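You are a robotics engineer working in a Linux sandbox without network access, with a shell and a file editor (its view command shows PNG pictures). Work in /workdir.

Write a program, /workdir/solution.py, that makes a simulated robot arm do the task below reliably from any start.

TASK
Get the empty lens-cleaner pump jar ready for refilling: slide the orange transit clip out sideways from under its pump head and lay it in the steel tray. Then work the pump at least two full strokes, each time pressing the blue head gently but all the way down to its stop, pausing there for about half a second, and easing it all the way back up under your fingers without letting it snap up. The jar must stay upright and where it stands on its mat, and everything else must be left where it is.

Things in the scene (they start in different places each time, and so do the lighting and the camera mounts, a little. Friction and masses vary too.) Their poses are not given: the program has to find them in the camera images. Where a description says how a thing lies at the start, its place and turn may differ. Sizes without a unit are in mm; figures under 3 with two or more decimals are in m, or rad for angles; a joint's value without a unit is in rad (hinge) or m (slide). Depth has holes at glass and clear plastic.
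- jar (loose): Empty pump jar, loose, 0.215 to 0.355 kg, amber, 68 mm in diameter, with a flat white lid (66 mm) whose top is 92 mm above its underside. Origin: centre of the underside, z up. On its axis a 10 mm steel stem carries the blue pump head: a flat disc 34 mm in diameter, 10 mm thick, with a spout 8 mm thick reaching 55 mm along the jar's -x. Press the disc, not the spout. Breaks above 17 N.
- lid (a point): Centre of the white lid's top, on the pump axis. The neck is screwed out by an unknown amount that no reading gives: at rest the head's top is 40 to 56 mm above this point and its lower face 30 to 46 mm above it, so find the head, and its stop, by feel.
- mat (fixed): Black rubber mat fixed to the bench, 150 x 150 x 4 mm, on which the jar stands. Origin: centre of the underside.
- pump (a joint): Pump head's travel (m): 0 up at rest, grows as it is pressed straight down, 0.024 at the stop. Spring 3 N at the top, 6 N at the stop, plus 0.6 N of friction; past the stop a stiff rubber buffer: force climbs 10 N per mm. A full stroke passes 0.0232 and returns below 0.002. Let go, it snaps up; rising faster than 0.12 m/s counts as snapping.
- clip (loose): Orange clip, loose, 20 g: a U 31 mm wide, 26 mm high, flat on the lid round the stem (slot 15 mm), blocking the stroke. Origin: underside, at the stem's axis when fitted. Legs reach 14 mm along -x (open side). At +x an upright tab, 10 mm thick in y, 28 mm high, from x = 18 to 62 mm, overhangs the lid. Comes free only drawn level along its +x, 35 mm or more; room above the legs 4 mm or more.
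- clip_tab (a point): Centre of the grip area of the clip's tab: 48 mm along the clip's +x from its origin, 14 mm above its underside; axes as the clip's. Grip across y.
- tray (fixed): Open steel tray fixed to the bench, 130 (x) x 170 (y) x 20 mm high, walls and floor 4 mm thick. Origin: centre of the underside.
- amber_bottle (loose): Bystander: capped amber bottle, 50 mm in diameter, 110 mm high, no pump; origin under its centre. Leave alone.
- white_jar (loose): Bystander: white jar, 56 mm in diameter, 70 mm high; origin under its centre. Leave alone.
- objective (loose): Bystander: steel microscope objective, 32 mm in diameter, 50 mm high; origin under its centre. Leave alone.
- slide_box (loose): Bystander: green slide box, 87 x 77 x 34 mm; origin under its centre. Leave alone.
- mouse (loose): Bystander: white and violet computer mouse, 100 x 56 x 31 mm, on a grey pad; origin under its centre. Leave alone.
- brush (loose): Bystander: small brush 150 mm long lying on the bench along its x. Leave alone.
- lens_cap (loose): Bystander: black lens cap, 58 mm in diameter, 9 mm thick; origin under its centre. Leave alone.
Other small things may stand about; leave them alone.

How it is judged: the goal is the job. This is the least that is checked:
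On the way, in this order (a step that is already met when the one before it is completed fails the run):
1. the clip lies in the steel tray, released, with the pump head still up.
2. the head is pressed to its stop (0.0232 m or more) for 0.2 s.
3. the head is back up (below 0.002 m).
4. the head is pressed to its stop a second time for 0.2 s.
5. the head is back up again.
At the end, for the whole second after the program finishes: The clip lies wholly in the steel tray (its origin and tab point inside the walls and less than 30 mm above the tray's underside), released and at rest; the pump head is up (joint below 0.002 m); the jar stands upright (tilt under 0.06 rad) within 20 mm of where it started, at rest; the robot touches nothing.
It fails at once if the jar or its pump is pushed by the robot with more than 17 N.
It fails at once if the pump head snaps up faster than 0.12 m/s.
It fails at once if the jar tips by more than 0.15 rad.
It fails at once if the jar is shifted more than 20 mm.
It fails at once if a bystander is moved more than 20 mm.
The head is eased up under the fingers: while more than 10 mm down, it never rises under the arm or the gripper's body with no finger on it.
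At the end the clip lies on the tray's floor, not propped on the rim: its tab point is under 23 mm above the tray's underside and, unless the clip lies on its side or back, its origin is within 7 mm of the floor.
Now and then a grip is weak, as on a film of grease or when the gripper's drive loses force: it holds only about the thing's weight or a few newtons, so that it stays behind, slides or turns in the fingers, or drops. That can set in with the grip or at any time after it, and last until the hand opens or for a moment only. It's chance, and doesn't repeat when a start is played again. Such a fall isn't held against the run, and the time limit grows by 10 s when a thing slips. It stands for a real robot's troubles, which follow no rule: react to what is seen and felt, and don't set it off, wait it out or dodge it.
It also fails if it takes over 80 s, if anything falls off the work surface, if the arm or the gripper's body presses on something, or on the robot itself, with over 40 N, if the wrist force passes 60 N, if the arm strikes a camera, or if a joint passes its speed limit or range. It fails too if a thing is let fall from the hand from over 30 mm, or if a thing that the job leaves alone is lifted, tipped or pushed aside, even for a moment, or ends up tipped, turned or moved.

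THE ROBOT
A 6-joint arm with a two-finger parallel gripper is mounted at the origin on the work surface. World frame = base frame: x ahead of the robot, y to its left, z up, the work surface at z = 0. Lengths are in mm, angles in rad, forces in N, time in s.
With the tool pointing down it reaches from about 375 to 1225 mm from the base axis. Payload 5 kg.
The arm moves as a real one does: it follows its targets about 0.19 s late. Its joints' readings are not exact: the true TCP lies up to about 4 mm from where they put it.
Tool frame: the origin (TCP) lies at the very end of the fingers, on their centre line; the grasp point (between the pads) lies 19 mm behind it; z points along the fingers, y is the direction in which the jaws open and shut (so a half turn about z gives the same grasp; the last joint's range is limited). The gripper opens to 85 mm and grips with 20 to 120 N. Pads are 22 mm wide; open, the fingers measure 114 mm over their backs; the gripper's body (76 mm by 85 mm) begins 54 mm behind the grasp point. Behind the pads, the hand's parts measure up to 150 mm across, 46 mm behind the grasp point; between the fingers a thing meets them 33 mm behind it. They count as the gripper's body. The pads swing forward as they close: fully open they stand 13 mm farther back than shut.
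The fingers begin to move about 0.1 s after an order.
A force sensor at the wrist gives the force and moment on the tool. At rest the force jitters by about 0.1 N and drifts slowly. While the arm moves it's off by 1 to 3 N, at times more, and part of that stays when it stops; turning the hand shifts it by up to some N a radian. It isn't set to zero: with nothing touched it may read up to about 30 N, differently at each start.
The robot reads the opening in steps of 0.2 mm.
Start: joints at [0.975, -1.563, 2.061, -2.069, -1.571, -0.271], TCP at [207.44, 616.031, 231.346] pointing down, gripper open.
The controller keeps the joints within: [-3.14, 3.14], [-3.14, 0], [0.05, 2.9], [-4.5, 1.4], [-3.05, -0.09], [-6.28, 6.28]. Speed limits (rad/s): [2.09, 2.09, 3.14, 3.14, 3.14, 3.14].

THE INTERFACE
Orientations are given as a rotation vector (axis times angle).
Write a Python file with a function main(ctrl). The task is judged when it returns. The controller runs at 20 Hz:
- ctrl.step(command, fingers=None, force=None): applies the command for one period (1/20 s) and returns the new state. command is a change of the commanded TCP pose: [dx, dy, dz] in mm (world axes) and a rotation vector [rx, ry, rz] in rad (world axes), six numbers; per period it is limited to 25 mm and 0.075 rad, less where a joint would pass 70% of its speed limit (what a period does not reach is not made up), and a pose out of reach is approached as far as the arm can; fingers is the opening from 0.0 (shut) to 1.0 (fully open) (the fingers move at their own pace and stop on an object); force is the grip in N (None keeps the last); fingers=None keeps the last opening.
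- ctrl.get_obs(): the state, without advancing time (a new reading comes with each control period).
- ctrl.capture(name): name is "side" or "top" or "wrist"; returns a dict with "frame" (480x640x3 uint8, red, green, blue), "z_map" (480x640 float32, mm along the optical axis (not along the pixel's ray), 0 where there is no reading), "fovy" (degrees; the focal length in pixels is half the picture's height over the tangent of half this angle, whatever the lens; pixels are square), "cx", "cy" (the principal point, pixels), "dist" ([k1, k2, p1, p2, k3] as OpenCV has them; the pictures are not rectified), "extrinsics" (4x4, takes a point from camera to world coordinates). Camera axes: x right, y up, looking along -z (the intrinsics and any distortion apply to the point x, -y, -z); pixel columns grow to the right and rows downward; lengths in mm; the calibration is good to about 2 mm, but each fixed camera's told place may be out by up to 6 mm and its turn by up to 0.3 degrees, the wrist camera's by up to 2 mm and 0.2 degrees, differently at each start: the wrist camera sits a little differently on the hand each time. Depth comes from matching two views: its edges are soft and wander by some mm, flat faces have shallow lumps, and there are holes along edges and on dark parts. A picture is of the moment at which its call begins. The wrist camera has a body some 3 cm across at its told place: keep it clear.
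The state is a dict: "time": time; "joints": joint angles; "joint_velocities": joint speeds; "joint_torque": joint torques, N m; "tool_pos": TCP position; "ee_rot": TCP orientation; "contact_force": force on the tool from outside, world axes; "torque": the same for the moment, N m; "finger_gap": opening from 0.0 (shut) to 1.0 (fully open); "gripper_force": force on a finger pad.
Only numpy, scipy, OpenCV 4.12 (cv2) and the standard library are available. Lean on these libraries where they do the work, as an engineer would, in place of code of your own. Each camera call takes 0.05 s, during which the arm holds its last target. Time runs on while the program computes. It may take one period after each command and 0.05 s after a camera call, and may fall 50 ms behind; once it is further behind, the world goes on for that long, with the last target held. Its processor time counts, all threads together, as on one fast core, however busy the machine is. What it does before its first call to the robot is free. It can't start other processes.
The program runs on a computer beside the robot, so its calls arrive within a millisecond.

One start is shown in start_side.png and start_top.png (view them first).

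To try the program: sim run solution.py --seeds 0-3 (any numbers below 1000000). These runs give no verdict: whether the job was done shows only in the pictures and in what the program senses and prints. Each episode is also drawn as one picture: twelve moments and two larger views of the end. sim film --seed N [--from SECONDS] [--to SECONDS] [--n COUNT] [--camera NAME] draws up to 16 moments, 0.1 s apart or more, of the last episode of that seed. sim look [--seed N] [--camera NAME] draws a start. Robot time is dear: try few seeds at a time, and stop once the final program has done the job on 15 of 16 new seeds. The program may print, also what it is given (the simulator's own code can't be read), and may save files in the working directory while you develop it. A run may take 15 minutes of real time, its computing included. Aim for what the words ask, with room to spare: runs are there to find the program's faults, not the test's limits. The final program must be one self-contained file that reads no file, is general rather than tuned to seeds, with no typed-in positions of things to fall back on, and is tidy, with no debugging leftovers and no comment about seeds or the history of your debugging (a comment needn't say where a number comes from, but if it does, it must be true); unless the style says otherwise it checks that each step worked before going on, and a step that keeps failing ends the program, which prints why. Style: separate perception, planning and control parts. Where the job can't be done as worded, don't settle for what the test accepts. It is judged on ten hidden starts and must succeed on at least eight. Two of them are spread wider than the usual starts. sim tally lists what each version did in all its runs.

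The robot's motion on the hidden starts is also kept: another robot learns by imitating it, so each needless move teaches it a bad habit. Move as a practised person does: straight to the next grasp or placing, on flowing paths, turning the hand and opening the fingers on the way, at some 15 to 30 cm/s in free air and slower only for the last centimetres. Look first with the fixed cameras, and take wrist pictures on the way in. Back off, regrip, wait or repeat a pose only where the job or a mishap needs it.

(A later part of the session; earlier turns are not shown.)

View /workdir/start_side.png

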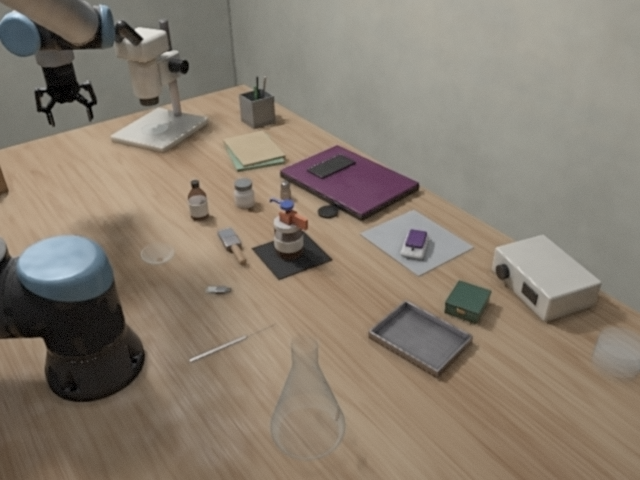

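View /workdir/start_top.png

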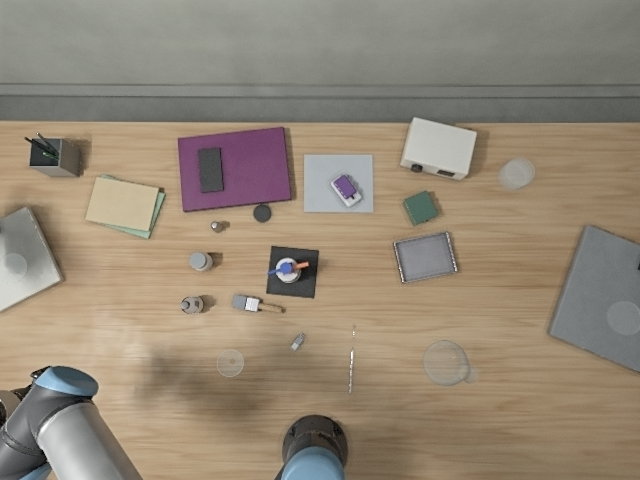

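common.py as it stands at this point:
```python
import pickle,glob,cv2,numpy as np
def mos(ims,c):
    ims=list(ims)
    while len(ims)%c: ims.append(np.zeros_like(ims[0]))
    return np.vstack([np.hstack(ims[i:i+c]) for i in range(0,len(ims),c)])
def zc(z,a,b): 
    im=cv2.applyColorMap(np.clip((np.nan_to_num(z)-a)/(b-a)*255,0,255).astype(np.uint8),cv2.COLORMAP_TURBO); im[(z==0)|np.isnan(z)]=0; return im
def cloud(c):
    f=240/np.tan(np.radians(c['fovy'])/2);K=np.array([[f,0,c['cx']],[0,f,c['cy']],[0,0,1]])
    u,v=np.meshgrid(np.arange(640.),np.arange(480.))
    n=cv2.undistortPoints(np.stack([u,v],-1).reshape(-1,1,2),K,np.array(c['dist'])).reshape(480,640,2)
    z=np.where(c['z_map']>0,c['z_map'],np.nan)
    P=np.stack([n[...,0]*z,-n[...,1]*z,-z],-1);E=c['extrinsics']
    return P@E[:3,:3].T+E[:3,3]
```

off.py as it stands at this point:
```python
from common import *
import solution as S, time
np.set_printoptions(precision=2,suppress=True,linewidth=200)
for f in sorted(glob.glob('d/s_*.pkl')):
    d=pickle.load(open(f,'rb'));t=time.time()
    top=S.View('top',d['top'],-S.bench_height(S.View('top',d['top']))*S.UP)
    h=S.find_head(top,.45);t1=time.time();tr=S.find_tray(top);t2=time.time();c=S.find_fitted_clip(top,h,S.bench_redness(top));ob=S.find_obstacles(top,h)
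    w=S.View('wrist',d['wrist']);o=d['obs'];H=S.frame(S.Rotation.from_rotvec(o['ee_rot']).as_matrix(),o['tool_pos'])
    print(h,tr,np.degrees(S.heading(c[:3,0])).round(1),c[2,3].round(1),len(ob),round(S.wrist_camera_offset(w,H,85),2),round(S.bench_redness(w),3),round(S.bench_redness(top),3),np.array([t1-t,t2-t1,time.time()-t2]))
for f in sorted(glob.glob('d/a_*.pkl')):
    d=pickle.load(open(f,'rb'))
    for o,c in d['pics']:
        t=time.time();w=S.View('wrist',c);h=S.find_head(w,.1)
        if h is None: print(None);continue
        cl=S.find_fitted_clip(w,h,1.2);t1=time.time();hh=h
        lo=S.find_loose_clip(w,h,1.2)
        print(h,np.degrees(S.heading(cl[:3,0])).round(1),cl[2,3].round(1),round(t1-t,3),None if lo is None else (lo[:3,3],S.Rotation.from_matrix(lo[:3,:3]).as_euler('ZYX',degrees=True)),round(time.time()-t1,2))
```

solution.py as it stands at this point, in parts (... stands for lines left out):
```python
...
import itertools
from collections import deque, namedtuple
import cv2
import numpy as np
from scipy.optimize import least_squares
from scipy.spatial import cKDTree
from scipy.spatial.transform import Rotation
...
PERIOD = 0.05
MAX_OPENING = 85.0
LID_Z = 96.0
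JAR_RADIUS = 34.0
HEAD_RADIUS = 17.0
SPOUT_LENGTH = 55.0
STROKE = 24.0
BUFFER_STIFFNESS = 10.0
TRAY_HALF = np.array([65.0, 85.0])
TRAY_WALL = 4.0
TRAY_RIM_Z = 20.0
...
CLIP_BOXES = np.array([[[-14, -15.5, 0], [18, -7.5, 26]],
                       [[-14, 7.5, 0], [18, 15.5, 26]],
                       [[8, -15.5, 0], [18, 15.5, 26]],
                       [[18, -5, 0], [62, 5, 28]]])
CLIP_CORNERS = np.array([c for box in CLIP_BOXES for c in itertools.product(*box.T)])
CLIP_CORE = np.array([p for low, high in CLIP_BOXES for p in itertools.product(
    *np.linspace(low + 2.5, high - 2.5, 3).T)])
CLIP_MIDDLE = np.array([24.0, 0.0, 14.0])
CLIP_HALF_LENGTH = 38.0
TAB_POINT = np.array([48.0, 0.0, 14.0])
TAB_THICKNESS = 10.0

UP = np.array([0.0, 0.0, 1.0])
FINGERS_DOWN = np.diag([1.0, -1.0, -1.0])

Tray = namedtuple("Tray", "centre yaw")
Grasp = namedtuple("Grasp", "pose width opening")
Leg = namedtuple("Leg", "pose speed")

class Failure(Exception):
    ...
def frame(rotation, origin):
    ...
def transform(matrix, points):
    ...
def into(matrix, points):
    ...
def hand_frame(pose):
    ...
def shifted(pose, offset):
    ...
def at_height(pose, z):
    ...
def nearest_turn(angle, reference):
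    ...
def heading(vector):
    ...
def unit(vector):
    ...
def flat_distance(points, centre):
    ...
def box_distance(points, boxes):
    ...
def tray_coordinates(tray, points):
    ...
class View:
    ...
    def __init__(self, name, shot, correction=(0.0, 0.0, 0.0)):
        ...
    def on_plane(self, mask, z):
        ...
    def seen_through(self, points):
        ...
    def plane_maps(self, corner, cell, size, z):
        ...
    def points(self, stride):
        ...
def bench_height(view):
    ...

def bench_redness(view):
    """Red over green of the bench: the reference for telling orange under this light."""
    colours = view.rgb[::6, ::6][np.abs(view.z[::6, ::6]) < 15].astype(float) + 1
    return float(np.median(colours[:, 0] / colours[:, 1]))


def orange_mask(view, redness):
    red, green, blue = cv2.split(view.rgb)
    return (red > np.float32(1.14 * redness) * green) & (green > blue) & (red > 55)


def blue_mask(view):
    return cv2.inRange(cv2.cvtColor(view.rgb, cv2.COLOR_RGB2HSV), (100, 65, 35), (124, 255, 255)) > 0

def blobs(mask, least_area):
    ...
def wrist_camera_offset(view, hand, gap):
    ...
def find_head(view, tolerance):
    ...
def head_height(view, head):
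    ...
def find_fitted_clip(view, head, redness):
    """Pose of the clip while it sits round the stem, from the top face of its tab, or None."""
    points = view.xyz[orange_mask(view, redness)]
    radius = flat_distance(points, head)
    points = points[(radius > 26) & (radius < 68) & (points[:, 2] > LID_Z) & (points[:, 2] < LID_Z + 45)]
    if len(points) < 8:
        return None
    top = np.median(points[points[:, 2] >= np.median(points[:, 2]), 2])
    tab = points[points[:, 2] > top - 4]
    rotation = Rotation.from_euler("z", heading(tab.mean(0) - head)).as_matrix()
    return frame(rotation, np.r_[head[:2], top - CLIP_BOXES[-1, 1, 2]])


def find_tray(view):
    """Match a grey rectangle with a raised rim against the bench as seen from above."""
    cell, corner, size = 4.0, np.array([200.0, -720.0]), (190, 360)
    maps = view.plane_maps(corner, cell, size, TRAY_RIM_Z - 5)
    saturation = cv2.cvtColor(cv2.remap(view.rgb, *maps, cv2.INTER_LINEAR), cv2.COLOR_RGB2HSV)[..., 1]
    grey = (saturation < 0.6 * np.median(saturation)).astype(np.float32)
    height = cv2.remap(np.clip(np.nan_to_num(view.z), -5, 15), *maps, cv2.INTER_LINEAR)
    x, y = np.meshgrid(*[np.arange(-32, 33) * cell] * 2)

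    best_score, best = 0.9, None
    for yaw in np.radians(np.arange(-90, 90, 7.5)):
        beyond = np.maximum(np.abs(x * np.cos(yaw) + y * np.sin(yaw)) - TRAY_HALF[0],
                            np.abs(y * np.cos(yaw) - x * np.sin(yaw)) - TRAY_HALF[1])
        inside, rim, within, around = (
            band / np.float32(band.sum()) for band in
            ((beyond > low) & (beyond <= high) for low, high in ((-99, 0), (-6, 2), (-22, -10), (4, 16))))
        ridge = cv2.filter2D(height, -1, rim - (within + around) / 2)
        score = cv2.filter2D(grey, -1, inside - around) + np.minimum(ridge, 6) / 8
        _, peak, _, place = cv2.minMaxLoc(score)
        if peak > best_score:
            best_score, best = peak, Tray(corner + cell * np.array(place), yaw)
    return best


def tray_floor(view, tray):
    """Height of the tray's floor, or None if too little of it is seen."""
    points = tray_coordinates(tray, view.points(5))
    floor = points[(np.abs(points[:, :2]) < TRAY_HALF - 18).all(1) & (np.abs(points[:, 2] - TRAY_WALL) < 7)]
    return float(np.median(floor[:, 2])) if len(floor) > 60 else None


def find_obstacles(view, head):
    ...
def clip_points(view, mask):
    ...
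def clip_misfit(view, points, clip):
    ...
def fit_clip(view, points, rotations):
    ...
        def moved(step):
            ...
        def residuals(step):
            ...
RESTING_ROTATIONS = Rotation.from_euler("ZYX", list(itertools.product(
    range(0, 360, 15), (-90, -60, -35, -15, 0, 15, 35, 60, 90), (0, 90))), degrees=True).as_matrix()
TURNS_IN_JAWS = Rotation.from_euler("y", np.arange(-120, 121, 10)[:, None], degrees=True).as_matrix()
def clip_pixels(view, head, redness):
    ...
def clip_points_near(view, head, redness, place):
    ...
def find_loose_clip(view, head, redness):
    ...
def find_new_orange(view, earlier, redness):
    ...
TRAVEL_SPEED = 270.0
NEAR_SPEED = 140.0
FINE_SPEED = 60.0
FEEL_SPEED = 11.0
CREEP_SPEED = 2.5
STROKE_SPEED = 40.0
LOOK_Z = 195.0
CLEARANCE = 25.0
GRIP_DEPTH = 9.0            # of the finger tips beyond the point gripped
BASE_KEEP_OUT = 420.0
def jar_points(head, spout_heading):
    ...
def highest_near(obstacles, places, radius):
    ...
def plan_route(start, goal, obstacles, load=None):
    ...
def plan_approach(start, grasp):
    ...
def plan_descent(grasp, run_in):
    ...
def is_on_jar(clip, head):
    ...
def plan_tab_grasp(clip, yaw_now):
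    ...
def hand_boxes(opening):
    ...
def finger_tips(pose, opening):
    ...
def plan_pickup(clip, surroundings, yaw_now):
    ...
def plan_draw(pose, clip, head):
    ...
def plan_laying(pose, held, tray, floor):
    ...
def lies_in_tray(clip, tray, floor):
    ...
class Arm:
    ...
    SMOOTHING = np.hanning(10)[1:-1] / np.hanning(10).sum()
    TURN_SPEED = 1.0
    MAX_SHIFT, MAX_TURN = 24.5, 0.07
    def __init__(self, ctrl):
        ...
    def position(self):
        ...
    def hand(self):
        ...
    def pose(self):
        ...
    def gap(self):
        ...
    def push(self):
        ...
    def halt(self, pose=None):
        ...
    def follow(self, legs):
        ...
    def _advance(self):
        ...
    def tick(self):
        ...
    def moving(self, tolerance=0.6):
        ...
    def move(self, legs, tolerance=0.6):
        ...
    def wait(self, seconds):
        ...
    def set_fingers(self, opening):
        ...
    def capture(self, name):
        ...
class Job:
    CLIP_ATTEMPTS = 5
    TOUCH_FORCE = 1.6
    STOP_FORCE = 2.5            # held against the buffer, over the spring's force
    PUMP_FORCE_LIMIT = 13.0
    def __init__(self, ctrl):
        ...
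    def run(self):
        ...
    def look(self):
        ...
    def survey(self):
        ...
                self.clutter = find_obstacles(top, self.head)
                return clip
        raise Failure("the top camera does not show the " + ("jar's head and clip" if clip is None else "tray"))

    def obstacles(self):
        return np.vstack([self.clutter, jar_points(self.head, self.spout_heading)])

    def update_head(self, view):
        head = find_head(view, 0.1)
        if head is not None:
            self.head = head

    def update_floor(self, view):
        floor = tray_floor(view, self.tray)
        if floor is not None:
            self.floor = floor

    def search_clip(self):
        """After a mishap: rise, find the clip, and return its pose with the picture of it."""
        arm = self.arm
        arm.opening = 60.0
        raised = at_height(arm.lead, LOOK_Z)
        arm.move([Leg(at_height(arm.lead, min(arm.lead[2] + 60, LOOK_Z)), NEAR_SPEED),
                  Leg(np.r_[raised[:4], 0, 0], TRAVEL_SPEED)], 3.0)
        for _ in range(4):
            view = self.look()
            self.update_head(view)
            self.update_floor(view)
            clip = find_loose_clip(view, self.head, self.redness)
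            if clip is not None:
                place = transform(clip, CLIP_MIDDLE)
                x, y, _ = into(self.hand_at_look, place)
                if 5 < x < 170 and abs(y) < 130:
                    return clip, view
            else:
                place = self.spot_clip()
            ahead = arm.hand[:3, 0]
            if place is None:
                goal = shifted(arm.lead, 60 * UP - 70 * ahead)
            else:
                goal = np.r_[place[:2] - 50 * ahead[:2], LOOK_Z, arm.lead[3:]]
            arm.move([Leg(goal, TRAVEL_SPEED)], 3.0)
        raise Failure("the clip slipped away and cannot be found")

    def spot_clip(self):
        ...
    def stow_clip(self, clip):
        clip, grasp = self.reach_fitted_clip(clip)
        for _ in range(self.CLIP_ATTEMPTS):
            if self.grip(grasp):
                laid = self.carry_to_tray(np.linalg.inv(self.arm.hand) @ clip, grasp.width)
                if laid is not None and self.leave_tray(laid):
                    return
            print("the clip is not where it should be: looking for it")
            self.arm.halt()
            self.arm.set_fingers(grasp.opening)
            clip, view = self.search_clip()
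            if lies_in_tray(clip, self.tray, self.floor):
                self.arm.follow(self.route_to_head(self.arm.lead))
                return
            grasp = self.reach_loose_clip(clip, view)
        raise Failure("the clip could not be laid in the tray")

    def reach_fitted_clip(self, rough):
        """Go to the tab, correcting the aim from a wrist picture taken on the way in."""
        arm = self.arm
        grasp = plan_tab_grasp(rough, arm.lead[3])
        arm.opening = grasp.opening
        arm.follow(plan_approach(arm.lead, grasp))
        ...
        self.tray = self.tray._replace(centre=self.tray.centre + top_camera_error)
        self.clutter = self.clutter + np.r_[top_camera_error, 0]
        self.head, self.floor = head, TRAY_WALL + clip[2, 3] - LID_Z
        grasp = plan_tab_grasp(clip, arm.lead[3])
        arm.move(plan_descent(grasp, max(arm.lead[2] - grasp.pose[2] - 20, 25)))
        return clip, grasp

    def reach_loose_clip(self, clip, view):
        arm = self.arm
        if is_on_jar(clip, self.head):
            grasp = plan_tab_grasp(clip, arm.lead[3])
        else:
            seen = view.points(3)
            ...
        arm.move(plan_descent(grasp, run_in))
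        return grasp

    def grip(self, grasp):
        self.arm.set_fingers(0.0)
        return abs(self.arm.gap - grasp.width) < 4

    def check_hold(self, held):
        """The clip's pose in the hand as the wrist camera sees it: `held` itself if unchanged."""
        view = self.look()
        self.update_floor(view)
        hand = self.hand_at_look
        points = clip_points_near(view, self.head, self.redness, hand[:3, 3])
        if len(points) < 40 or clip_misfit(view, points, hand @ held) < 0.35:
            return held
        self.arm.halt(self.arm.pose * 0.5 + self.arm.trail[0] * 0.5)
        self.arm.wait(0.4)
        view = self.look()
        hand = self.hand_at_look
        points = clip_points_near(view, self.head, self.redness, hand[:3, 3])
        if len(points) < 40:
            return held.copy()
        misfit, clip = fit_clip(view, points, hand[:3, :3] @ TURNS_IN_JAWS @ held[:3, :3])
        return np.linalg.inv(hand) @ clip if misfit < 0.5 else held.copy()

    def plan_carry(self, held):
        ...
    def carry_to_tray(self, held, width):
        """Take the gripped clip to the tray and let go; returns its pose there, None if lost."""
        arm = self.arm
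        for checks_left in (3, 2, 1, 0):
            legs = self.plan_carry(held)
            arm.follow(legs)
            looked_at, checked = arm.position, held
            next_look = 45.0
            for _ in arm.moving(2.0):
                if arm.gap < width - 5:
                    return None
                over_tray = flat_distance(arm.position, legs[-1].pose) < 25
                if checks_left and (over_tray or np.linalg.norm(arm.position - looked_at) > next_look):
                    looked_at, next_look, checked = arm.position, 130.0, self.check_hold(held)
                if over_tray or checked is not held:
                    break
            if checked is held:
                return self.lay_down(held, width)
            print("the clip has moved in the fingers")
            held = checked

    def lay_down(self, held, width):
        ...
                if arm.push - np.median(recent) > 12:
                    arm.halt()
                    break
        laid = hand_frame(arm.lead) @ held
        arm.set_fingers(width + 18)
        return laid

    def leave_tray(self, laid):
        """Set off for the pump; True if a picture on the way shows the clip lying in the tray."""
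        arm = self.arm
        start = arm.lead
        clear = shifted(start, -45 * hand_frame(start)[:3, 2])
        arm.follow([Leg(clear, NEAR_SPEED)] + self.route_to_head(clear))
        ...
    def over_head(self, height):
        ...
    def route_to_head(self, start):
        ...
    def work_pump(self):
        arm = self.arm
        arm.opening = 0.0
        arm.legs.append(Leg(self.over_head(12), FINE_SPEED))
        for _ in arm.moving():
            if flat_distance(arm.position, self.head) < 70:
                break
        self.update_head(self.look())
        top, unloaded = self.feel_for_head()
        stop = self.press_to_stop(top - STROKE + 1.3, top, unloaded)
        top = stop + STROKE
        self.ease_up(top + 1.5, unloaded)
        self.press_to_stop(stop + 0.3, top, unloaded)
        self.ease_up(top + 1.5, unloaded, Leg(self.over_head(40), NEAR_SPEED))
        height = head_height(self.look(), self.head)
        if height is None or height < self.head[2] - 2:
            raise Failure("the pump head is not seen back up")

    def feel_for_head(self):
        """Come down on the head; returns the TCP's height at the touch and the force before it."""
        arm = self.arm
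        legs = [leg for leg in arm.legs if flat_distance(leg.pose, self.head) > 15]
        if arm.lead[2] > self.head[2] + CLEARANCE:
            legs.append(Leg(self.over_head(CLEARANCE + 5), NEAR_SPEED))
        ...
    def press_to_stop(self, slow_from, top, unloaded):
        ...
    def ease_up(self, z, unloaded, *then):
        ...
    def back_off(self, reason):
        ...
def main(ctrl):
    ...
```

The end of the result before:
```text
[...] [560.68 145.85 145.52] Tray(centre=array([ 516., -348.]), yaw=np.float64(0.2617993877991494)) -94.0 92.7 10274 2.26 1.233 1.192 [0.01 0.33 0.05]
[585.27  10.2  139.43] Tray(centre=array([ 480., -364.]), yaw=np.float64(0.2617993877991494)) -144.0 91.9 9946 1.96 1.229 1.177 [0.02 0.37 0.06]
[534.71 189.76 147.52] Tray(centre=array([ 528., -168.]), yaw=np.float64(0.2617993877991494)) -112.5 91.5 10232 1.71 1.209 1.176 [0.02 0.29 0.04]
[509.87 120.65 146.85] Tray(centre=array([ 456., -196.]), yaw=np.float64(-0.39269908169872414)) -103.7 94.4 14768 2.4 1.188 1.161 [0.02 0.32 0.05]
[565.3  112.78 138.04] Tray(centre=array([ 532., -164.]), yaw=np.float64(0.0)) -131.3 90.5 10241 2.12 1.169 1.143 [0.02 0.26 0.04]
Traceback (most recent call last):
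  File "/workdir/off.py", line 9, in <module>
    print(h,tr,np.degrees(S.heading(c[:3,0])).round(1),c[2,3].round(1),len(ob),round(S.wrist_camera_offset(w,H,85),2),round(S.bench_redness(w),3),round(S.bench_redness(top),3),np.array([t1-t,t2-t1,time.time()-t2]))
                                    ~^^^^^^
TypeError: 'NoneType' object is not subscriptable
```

```bash
cd /workdir; python3 - <<'E'
s=open('solution.py').read()
a=s.index('def find_tray(view):');b=s.index('def tray_floor')
s=s[:a]+'''def match_tray(view, layers, centre, half_size, cell, yaws):
    """Best match, on a grid over the bench, of a grey rectangle with a raised rim."""
    corner = centre - half_size
    maps = view.plane_maps(corner, cell, tuple(int(n) for n in 2 * half_size / cell), TRAY_RIM_Z - 5)
    grey, height = (cv2.remap(layer, *maps, cv2.INTER_LINEAR) for layer in layers)
    reach = int(128 / cell)
    x, y = np.meshgrid(*[np.arange(-reach, reach + 1) * cell] * 2)
    matches = []
    for yaw in yaws:
        beyond = np.maximum(np.abs(x * np.cos(yaw) + y * np.sin(yaw)) - TRAY_HALF[0],
                            np.abs(y * np.cos(yaw) - x * np.sin(yaw)) - TRAY_HALF[1])
        bands = [(beyond > low) & (beyond <= high) for low, high in ((-99, 0), (-6, 2), (-22, -10), (4, 16))]
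        inside, rim, within, around = (band / np.float32(band.sum()) for band in bands)
        ridge = cv2.filter2D(height, -1, rim - (within + around) / 2)
        score = cv2.filter2D(grey, -1, inside - around) + np.minimum(ridge, 6) / 8
        _, peak, _, place = cv2.minMaxLoc(score)
        matches.append((peak, Tray(corner + cell * np.array(place), yaw)))
    return max(matches, key=lambda match: match[0])


def find_tray(view):
    """The tray in the top picture, searched over the whole bench and then closely, or None."""
    saturation = cv2.cvtColor(view.rgb, cv2.COLOR_RGB2HSV)[..., 1]
    grey = saturation < 0.6 * np.median(saturation[np.abs(view.z) < 15])
    layers = grey.astype(np.float32), np.clip(np.nan_to_num(view.z), -5, 15)
    _, rough = match_tray(view, layers, np.array([580.0, 0.0]), np.array([380, 720]), 8.0,
                          np.radians(np.arange(-90, 90, 12)))
    score, tray = match_tray(view, layers, rough.centre, np.array([150, 150]), 3.0,
                             rough.yaw + np.radians(np.arange(-9, 10, 3)))
    return tray if score > 0.9 else None


'''+s[b:]
s=s.replace("    return tray if score > 0.9","    print(score,_)\n    return tray if score > 0.9")
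open('solution.py','w').write(s)
E
cat > v.py <<'E'
from common import *
import solution as S
np.set_printoptions(precision=2,suppress=True,linewidth=200)
for f in sorted(glob.glob('d/s_*.pkl')):
    d=pickle.load(open(f,'rb'))
    top=S.View('top',d['top'],-S.bench_height(S.View('top',d['top']))*S.UP)
    h=S.find_head(top,.45);r=S.bench_redness(top)
    print(h,[S.find_head(top,t) is not None for t in (.05,.1,.2,.3)],S.find_tray(top))
    if h is None: continue
    rad=S.flat_distance(top.xyz,h);m=(rad>36)&(rad<68)&(top.z>96)&(top.z<141)
    F=top.rgb[m].astype(float);print(np.sort(F[:,0]/F[:,1]/r)[::-3])
E
python3 v.py
```

```text
1.7387948036193848 1.6919739246368408
[484.75 226.91 143.7 ] [False, False, True, True] Tray(centre=array([ 555., -211.]), yaw=np.float64(-0.2617993877991494))
[1.26 1.22 1.21 1.21 1.2  1.2  1.18 1.17 1.17 1.16 1.13 1.02 0.85 0.78 0.76]
1.73191499710083 1.6184918880462646
[585.4  -66.72 146.61] [False, False, True, True] Tray(centre=array([ 515., -256.]), yaw=np.float64(-0.15707963267948966))
[1.41 1.32 1.27 1.22 1.19 1.18 1.18 1.17 1.15 0.76]
1.7085914611816406 1.4237202405929565
[560.68 145.85 145.52] [False, False, True, True] Tray(centre=array([ 517., -347.]), yaw=np.float64(0.2617993877991494))
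[1.15 1.14 1.13 1.13 1.13 1.12 1.12 1.12 1.12 1.11 1.11 1.09 1.08 1.05]
1.7285358905792236 1.700562834739685
[585.27  10.2  139.43] [True, True, True, True] Tray(centre=array([ 483., -365.]), yaw=np.float64(0.3141592653589793))
[1.17 1.16 1.15 1.15 1.14 1.13 1.13 1.11 1.1 ]
1.6964302062988281 1.6868765354156494
[534.71 189.76 147.52] [False, False, True, True] Tray(centre=array([ 528., -171.]), yaw=np.float64(0.3141592653589793))
[1.21 1.19 1.18 1.18 1.17 1.17 1.16 1.16 1.15 1.15 1.12 1.11 1.07 1.03 0.97 0.93 0.75]
1.6974613666534424 1.604561448097229
[509.87 120.65 146.85] [False, False, True, True] Tray(centre=array([ 456., -197.]), yaw=np.float64(-0.3141592653589793))
[1.17 1.15 1.15 1.14 1.14 1.14 1.13 1.11 0.93 0.87 0.86]
1.7280442714691162 1.524640440940857
[565.3  112.78 138.04] [False, False, True, True] Tray(centre=array([ 533., -165.]), yaw=np.float64(-0.05235987755982989))
[1.23 1.22 1.21 1.21 1.2  1.2  1.19 1.19 1.14 0.91 0.81 0.79]
1.7302768230438232 1.5471045970916748
[526.49 165.9  149.06] [False, True, True, True] Tray(centre=array([ 499., -309.]), yaw=np.float64(0.3665191429188092))
[1.13 1.12 1.12 1.11 1.1  1.09 1.04]
```

```bash
cd /workdir; python3 - <<'E'
s=open('solution.py').read()
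s=s.replace("    print(score,_)\n","").replace("score > 0.9","score > 1.15")
s=s.replace('''def orange_mask(view, redness):
    red, green, blue = cv2.split(view.rgb)
    return (red > np.float32(1.14 * redness) * green)''','''def orange_mask(view, redness, margin=1.12):
    red, green, blue = cv2.split(view.rgb)
    return (red > np.float32(margin * redness) * green)''')
a=s.index('    points = view.xyz[orange_mask(view, redness)]\n    radius');b=s.index('    top = np.median(points[points[:, 2] >=')
s=s[:a]+'''    def on_tab(points):
        radius = flat_distance(points, head)
        return points[(radius > 26) & (radius < 68) & (np.abs(points[:, 2] - LID_Z - 22) < 22)]

    orange = orange_mask(view, redness, 1.04)
    points = on_tab(view.xyz[orange & (view.z > LID_Z)])
    if len(points) < 8:
        points = on_tab(view.on_plane(orange & np.isnan(view.z), LID_Z + TAB_HEIGHT))
    if len(points) < 8:
        return None
'''+s[b:]
s=s.replace("top - CLIP_BOXES[-1, 1, 2]","top - TAB_HEIGHT").replace("TAB_THICKNESS = 10.0\n","TAB_THICKNESS = 10.0\nTAB_HEIGHT = 28.0\n")
open('solution.py','w').write(s)
E
OMP_NUM_THREADS=1 python3 off.py
cat > dev.py <<'E'
import sys,pickle,time,os,numpy as np
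sys.path.insert(0,'/workdir')
S={}
exec(compile(open('/workdir/solution.py').read(),'solution.py','exec'),S)
MODE=open('/workdir/mode.txt').read().split()
class W:
    def __init__(s,c): s.c=c;s.log=[];s.pics=[];s.o=c.get_obs();s.t0=None;s.tdrop=None
    def get_obs(s): return s.c.get_obs()
    def step(s,cmd,fingers=None,force=None):
        o=s.o
        if s.t0 is None and fingers==0 and o['gripper_force']>10: s.t0=o['time'];s.p0=o['tool_pos'].copy()
        if MODE[0]=='drop' and s.t0 is not None:
            if s.tdrop is None and np.linalg.norm(o['tool_pos']-s.p0)>=float(MODE[1]): s.tdrop=o['time']
            if s.tdrop is not None and o['time']-s.tdrop<float(MODE[3]): fingers=float(MODE[2])/85
        s.o=s.c.step(cmd,fingers,force);s.log.append((np.array(cmd),fingers,s.o));return s.o
    def capture(s,n):
        o=s.c.get_obs();c=s.c.capture(n);s.pics.append((n,o,c));return c
def main(ctrl):
    w=W(ctrl);J=S['Job']
    for n in ('survey','reach_fitted_clip','grip','check_hold','lay_down','leave_tray','search_clip','spot_clip','reach_loose_clip','feel_for_head','press_to_stop','update_head'):
        def wrap(f,n=n):
            def g(self,*a):
                r=f(self,*a);x=r
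                if n=='check_hold': x='same' if r is a[0] else (r[:3,3].round(1),r[:3,0].round(2))
                if n in('survey',): x=(self.head.round(1),self.tray,round(self.camera_offset,1))
                if n in('reach_fitted_clip',): x=(self.head.round(1),r[1].pose.round(2))
                if n=='update_head': x=self.head.round(1)
                if n=='grip': x=(r,round(self.arm.gap,1))
                if n=='lay_down' and r is not None: x=(r[:3,3].round(1),round(self.floor,1))
                if n=='search_clip': x=(r[0][:3,3].round(1),r[0][:3,0].round(2),r[0][:3,2].round(2))
                print('%.2f'%w.o['time'],n,x);return r
            return g
        setattr(J,n,wrap(getattr(J,n)))
    try: S['main'](w)
    finally:
        p=w.log[-1][2]['tool_pos'];tag=int(w.pics[0][1]['contact_force'][2]*1000)
        print('tag',tag)
        pickle.dump(dict(log=w.log,pics=w.pics),open(f'/workdir/d/r_{tag}.pkl','wb'))
E
echo none > mode.txt; sim run dev.py --seeds 0-2
```

```text
[484.75 226.91 143.7 ] Tray(centre=array([ 555., -211.]), yaw=np.float64(-0.2617993877991494)) -65.3 91.4 10231 0.24 1.193 1.156 [0.08 0.09 0.1 ]
[585.4  -66.72 146.61] Tray(centre=array([ 515., -256.]), yaw=np.float64(-0.15707963267948966)) -118.1 89.9 10383 1.74 1.202 1.155 [0.02 0.11 0.05]
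[560.68 145.85 145.52] Tray(centre=array([ 517., -347.]), yaw=np.float64(0.2617993877991494)) -91.7 90.8 10274 2.26 1.233 1.192 [0.02 0.12 0.04]
[585.27  10.2  139.43] Tray(centre=array([ 483., -365.]), yaw=np.float64(0.3141592653589793)) -145.0 88.0 9946 1.96 1.229 1.177 [0.01 0.08 0.03]
[534.71 189.76 147.52] Tray(centre=array([ 528., -171.]), yaw=np.float64(0.3141592653589793)) -111.1 90.8 10232 1.71 1.209 1.176 [0.01 0.08 0.03]
[509.87 120.65 146.85] Tray(centre=array([ 456., -197.]), yaw=np.float64(-0.3141592653589793)) -104.0 93.7 14768 2.4 1.188 1.161 [0.01 0.08 0.03]
[565.3  112.78 138.04] Tray(centre=array([ 533., -165.]), yaw=np.float64(-0.05235987755982989)) -131.0 89.7 10241 2.12 1.169 1.143 [0.01 0.09 0.03]
[526.49 165.9  149.06] Tray(centre=array([ 499., -309.]), yaw=np.float64(0.3665191429188092)) -88.8 93.3 9873 0.98 1.217 1.175 [0.01 0.08 0.05]
None
[514.23 116.72 148.51] -104.9 97.8 0.014 None 0.31
[513.74 117.15 148.67] -103.5 97.9 0.015 None 0.26
[513.8  117.1  148.72] -103.4 97.9 0.01 None 0.22
[513.87 117.02 148.58] -103.5 97.8 0.013 None 0.25
[514.09 117.07 148.57] -103.5 97.9 0.01 None 0.23
[514.31 116.87 148.52] -103.9 97.9 0.011 None 0.25
[514.56 116.99 148.39] -103.6 97.8 0.014 (array([494.63, 111.45,  64.08]), array([  29.82,  -79.27, -132.56])) 0.46
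[514.16 117.51 148.46] -107.7 98.0 0.012 (array([497.81,  49.07,  99.91]), array([82.94,  3.63,  4.85])) 0.25
[514.34 117.84 148.41] -109.0 97.2 0.012 (array([506.03,  99.33,  97.69]), array([-101.46,    0.27,   -0.43])) 0.23
None
None
[558.08 139.79 145.85] -92.8 97.4 0.009 None 0.25
[557.79 139.83 146.12] -92.0 97.5 0.011 None 0.24
[557.76 140.03 146.14] -91.8 97.5 0.01 None 0.29
[557.9  139.9  146.06] -91.7 97.5 0.009 (array([364.14, 135.1 , -10.42]), array([52.88, -7.87,  8.06])) 0.47
[558.02 139.95 145.92] -91.6 97.5 0.01 (array([395.35, 167.92,   2.42]), array([-119.99,  -16.17,   85.33])) 0.52
[558.28 139.91 145.85] -91.5 97.3 0.01 (array([364.59, 130.79,  -8.26]), array([54.86,  5.37,  2.76])) 0.48
[558.55 139.8  145.6 ] -91.5 97.2 0.012 (array([546.41,  98.53,  99.25]), array([-23.61,   1.58,  -1.22])) 0.27
[560.25 140.35 145.76] -91.1 97.5 0.012 (array([568.3 ,  88.08, 106.34]), array([  1.15, -86.47, -38.6 ])) 0.28
[559.48 141.23 145.65] -89.8 96.8 0.015 (array([560.7 , 120.39,  97.26]), array([-92.16,   0.32,  -1.18])) 0.28
None
[566.13 109.57 136.48] -130.1 95.5 0.015 (array([564.06, 107.92,  95.72]), array([-126.83,    0.09,    0.48])) 0.28
[566.21 108.67 136.56] -130.2 95.9 0.017 None 0.27
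[566.07 108.58 136.66] -129.2 96.2 0.013 None 0.31
[566.03 108.56 136.63] -128.8 96.2 0.017 None 0.34
[566.15 108.59 136.55] -128.9 96.2 0.016 (array([560.21,  98.44,  98.36]), array([-127.76,    3.57,    8.08])) 0.31
[566.27 108.55 136.5 ] -129.1 96.0 0.015 (array([559.6 ,  97.67,  98.22]), array([-127.02,    3.73,    9.36])) 0.28
[566.44 108.58 136.4 ] -129.1 95.9 0.015 None 0.36
[566.65 108.59 136.23] -129.3 95.7 0.016 None 0.38
[566.67 108.53 136.24] -135.4 96.0 0.015 (array([573.22, 102.31, 118.27]), array([-138.82,   -1.63,   97.68])) 0.35
[566.72 108.7  136.19] -136.3 95.2 0.016 (array([551.61,  95.37,  95.53]), array([-132.52,    0.05,   -0.73])) 0.29
None
seed 0: ran (16.35 s)
  peaks (forces smoothed over 0.04 s; joint_speed as a share of its limit): {'wrist_N': 9.41, 'joint_speed': 0.26}
  printed:
    0.00 survey (array([560.8, 146. , 144.4]), Tray(centre=array([ 517., -347.]), yaw=np.float64(0.2617993877991494)), 2.3)
    4.00 reach_fitted_clip (array([555.7, 140. , 145.9]), array([553.38,  92.05, 102.39,   1.52,   0.  ,   0.  ]))
    4.40 grip (True, 9.2)
    5.40 check_hold same
    6.05 check_hold same
    6.55 check_hold same
    7.10 check_hold same
    7.90 lay_down (array([ 513.1, -329. ,    8.5]), 5.0)
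    8.45 leave_tray True
    10.30 update_head [555.6 140.3 145.9]
    11.35 feel_for_head (np.float64(146.07240157224115), -7.659775142494047)
    stopped: the pump head does not rest on its stop
    tag -7490
seed 1: ran (15.7 s)
  peaks (forces smoothed over 0.04 s; joint_speed as a share of its limit): {'wrist_N': 23.5, 'joint_speed': 0.29}
  printed:
    0.00 survey (array([484.3, 227.8, 142.9]), Tray(centre=array([ 555., -211.]), yaw=np.float64(-0.2617993877991494)), 0.3)
    3.70 reach_fitted_clip (array([494.4, 211.5, 145.2]), array([513.58, 167.48, 101.5 ,   1.98,   0.  ,   0.  ]))
    4.10 grip (True, 9.2)
    5.10 check_hold same
    5.75 check_hold same
    6.25 check_hold same
    6.60 check_hold same
    7.60 lay_down (array([ 555.6, -205.3,    4.2]), 3.9)
    8.15 leave_tray True
    9.85 update_head [494.5 211.7 145.3]
    10.85 feel_for_head (np.float64(145.84669100585597), -2.0190477599982675)
    stopped: the pump head does not rest on its stop
    tag -1932
seed 2: ran (16.05 s)
  peaks (forces smoothed over 0.04 s; joint_speed as a share of its limit): {'wrist_N': 27.99, 'joint_speed': 0.28}
  printed:
    0.00 survey (array([584.9,  10.2, 141.7]), Tray(centre=array([ 483., -365.]), yaw=np.float64(0.3141592653589793)), 2.0)
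    4.35 reach_fitted_clip (array([579.5,   5.5, 139.7]), array([541.54, -23.83, 100.39,   0.66,   0.  ,   0.  ]))
    4.75 grip (True, 9.2)
    5.75 check_hold same
    6.40 check_hold same
    6.90 check_hold same
    7.15 check_hold same
    8.15 lay_down (array([ 496.6, -355. ,    3. ]), 2.8)
    8.70 leave_tray True
    10.15 update_head [579.2   7.7 139.8]
    11.05 feel_for_head (np.float64(141.9059657795612), -6.348599133270806)
    stopped: the pump head does not rest on its stop
    tag -6432
seed 0 drawn, picture: /workdir/pics/film_14_0.png
seed 1 drawn, picture: /workdir/pics/film_14_1.png
seed 2 drawn, picture: /workdir/pics/film_14_2.png
3 run
```

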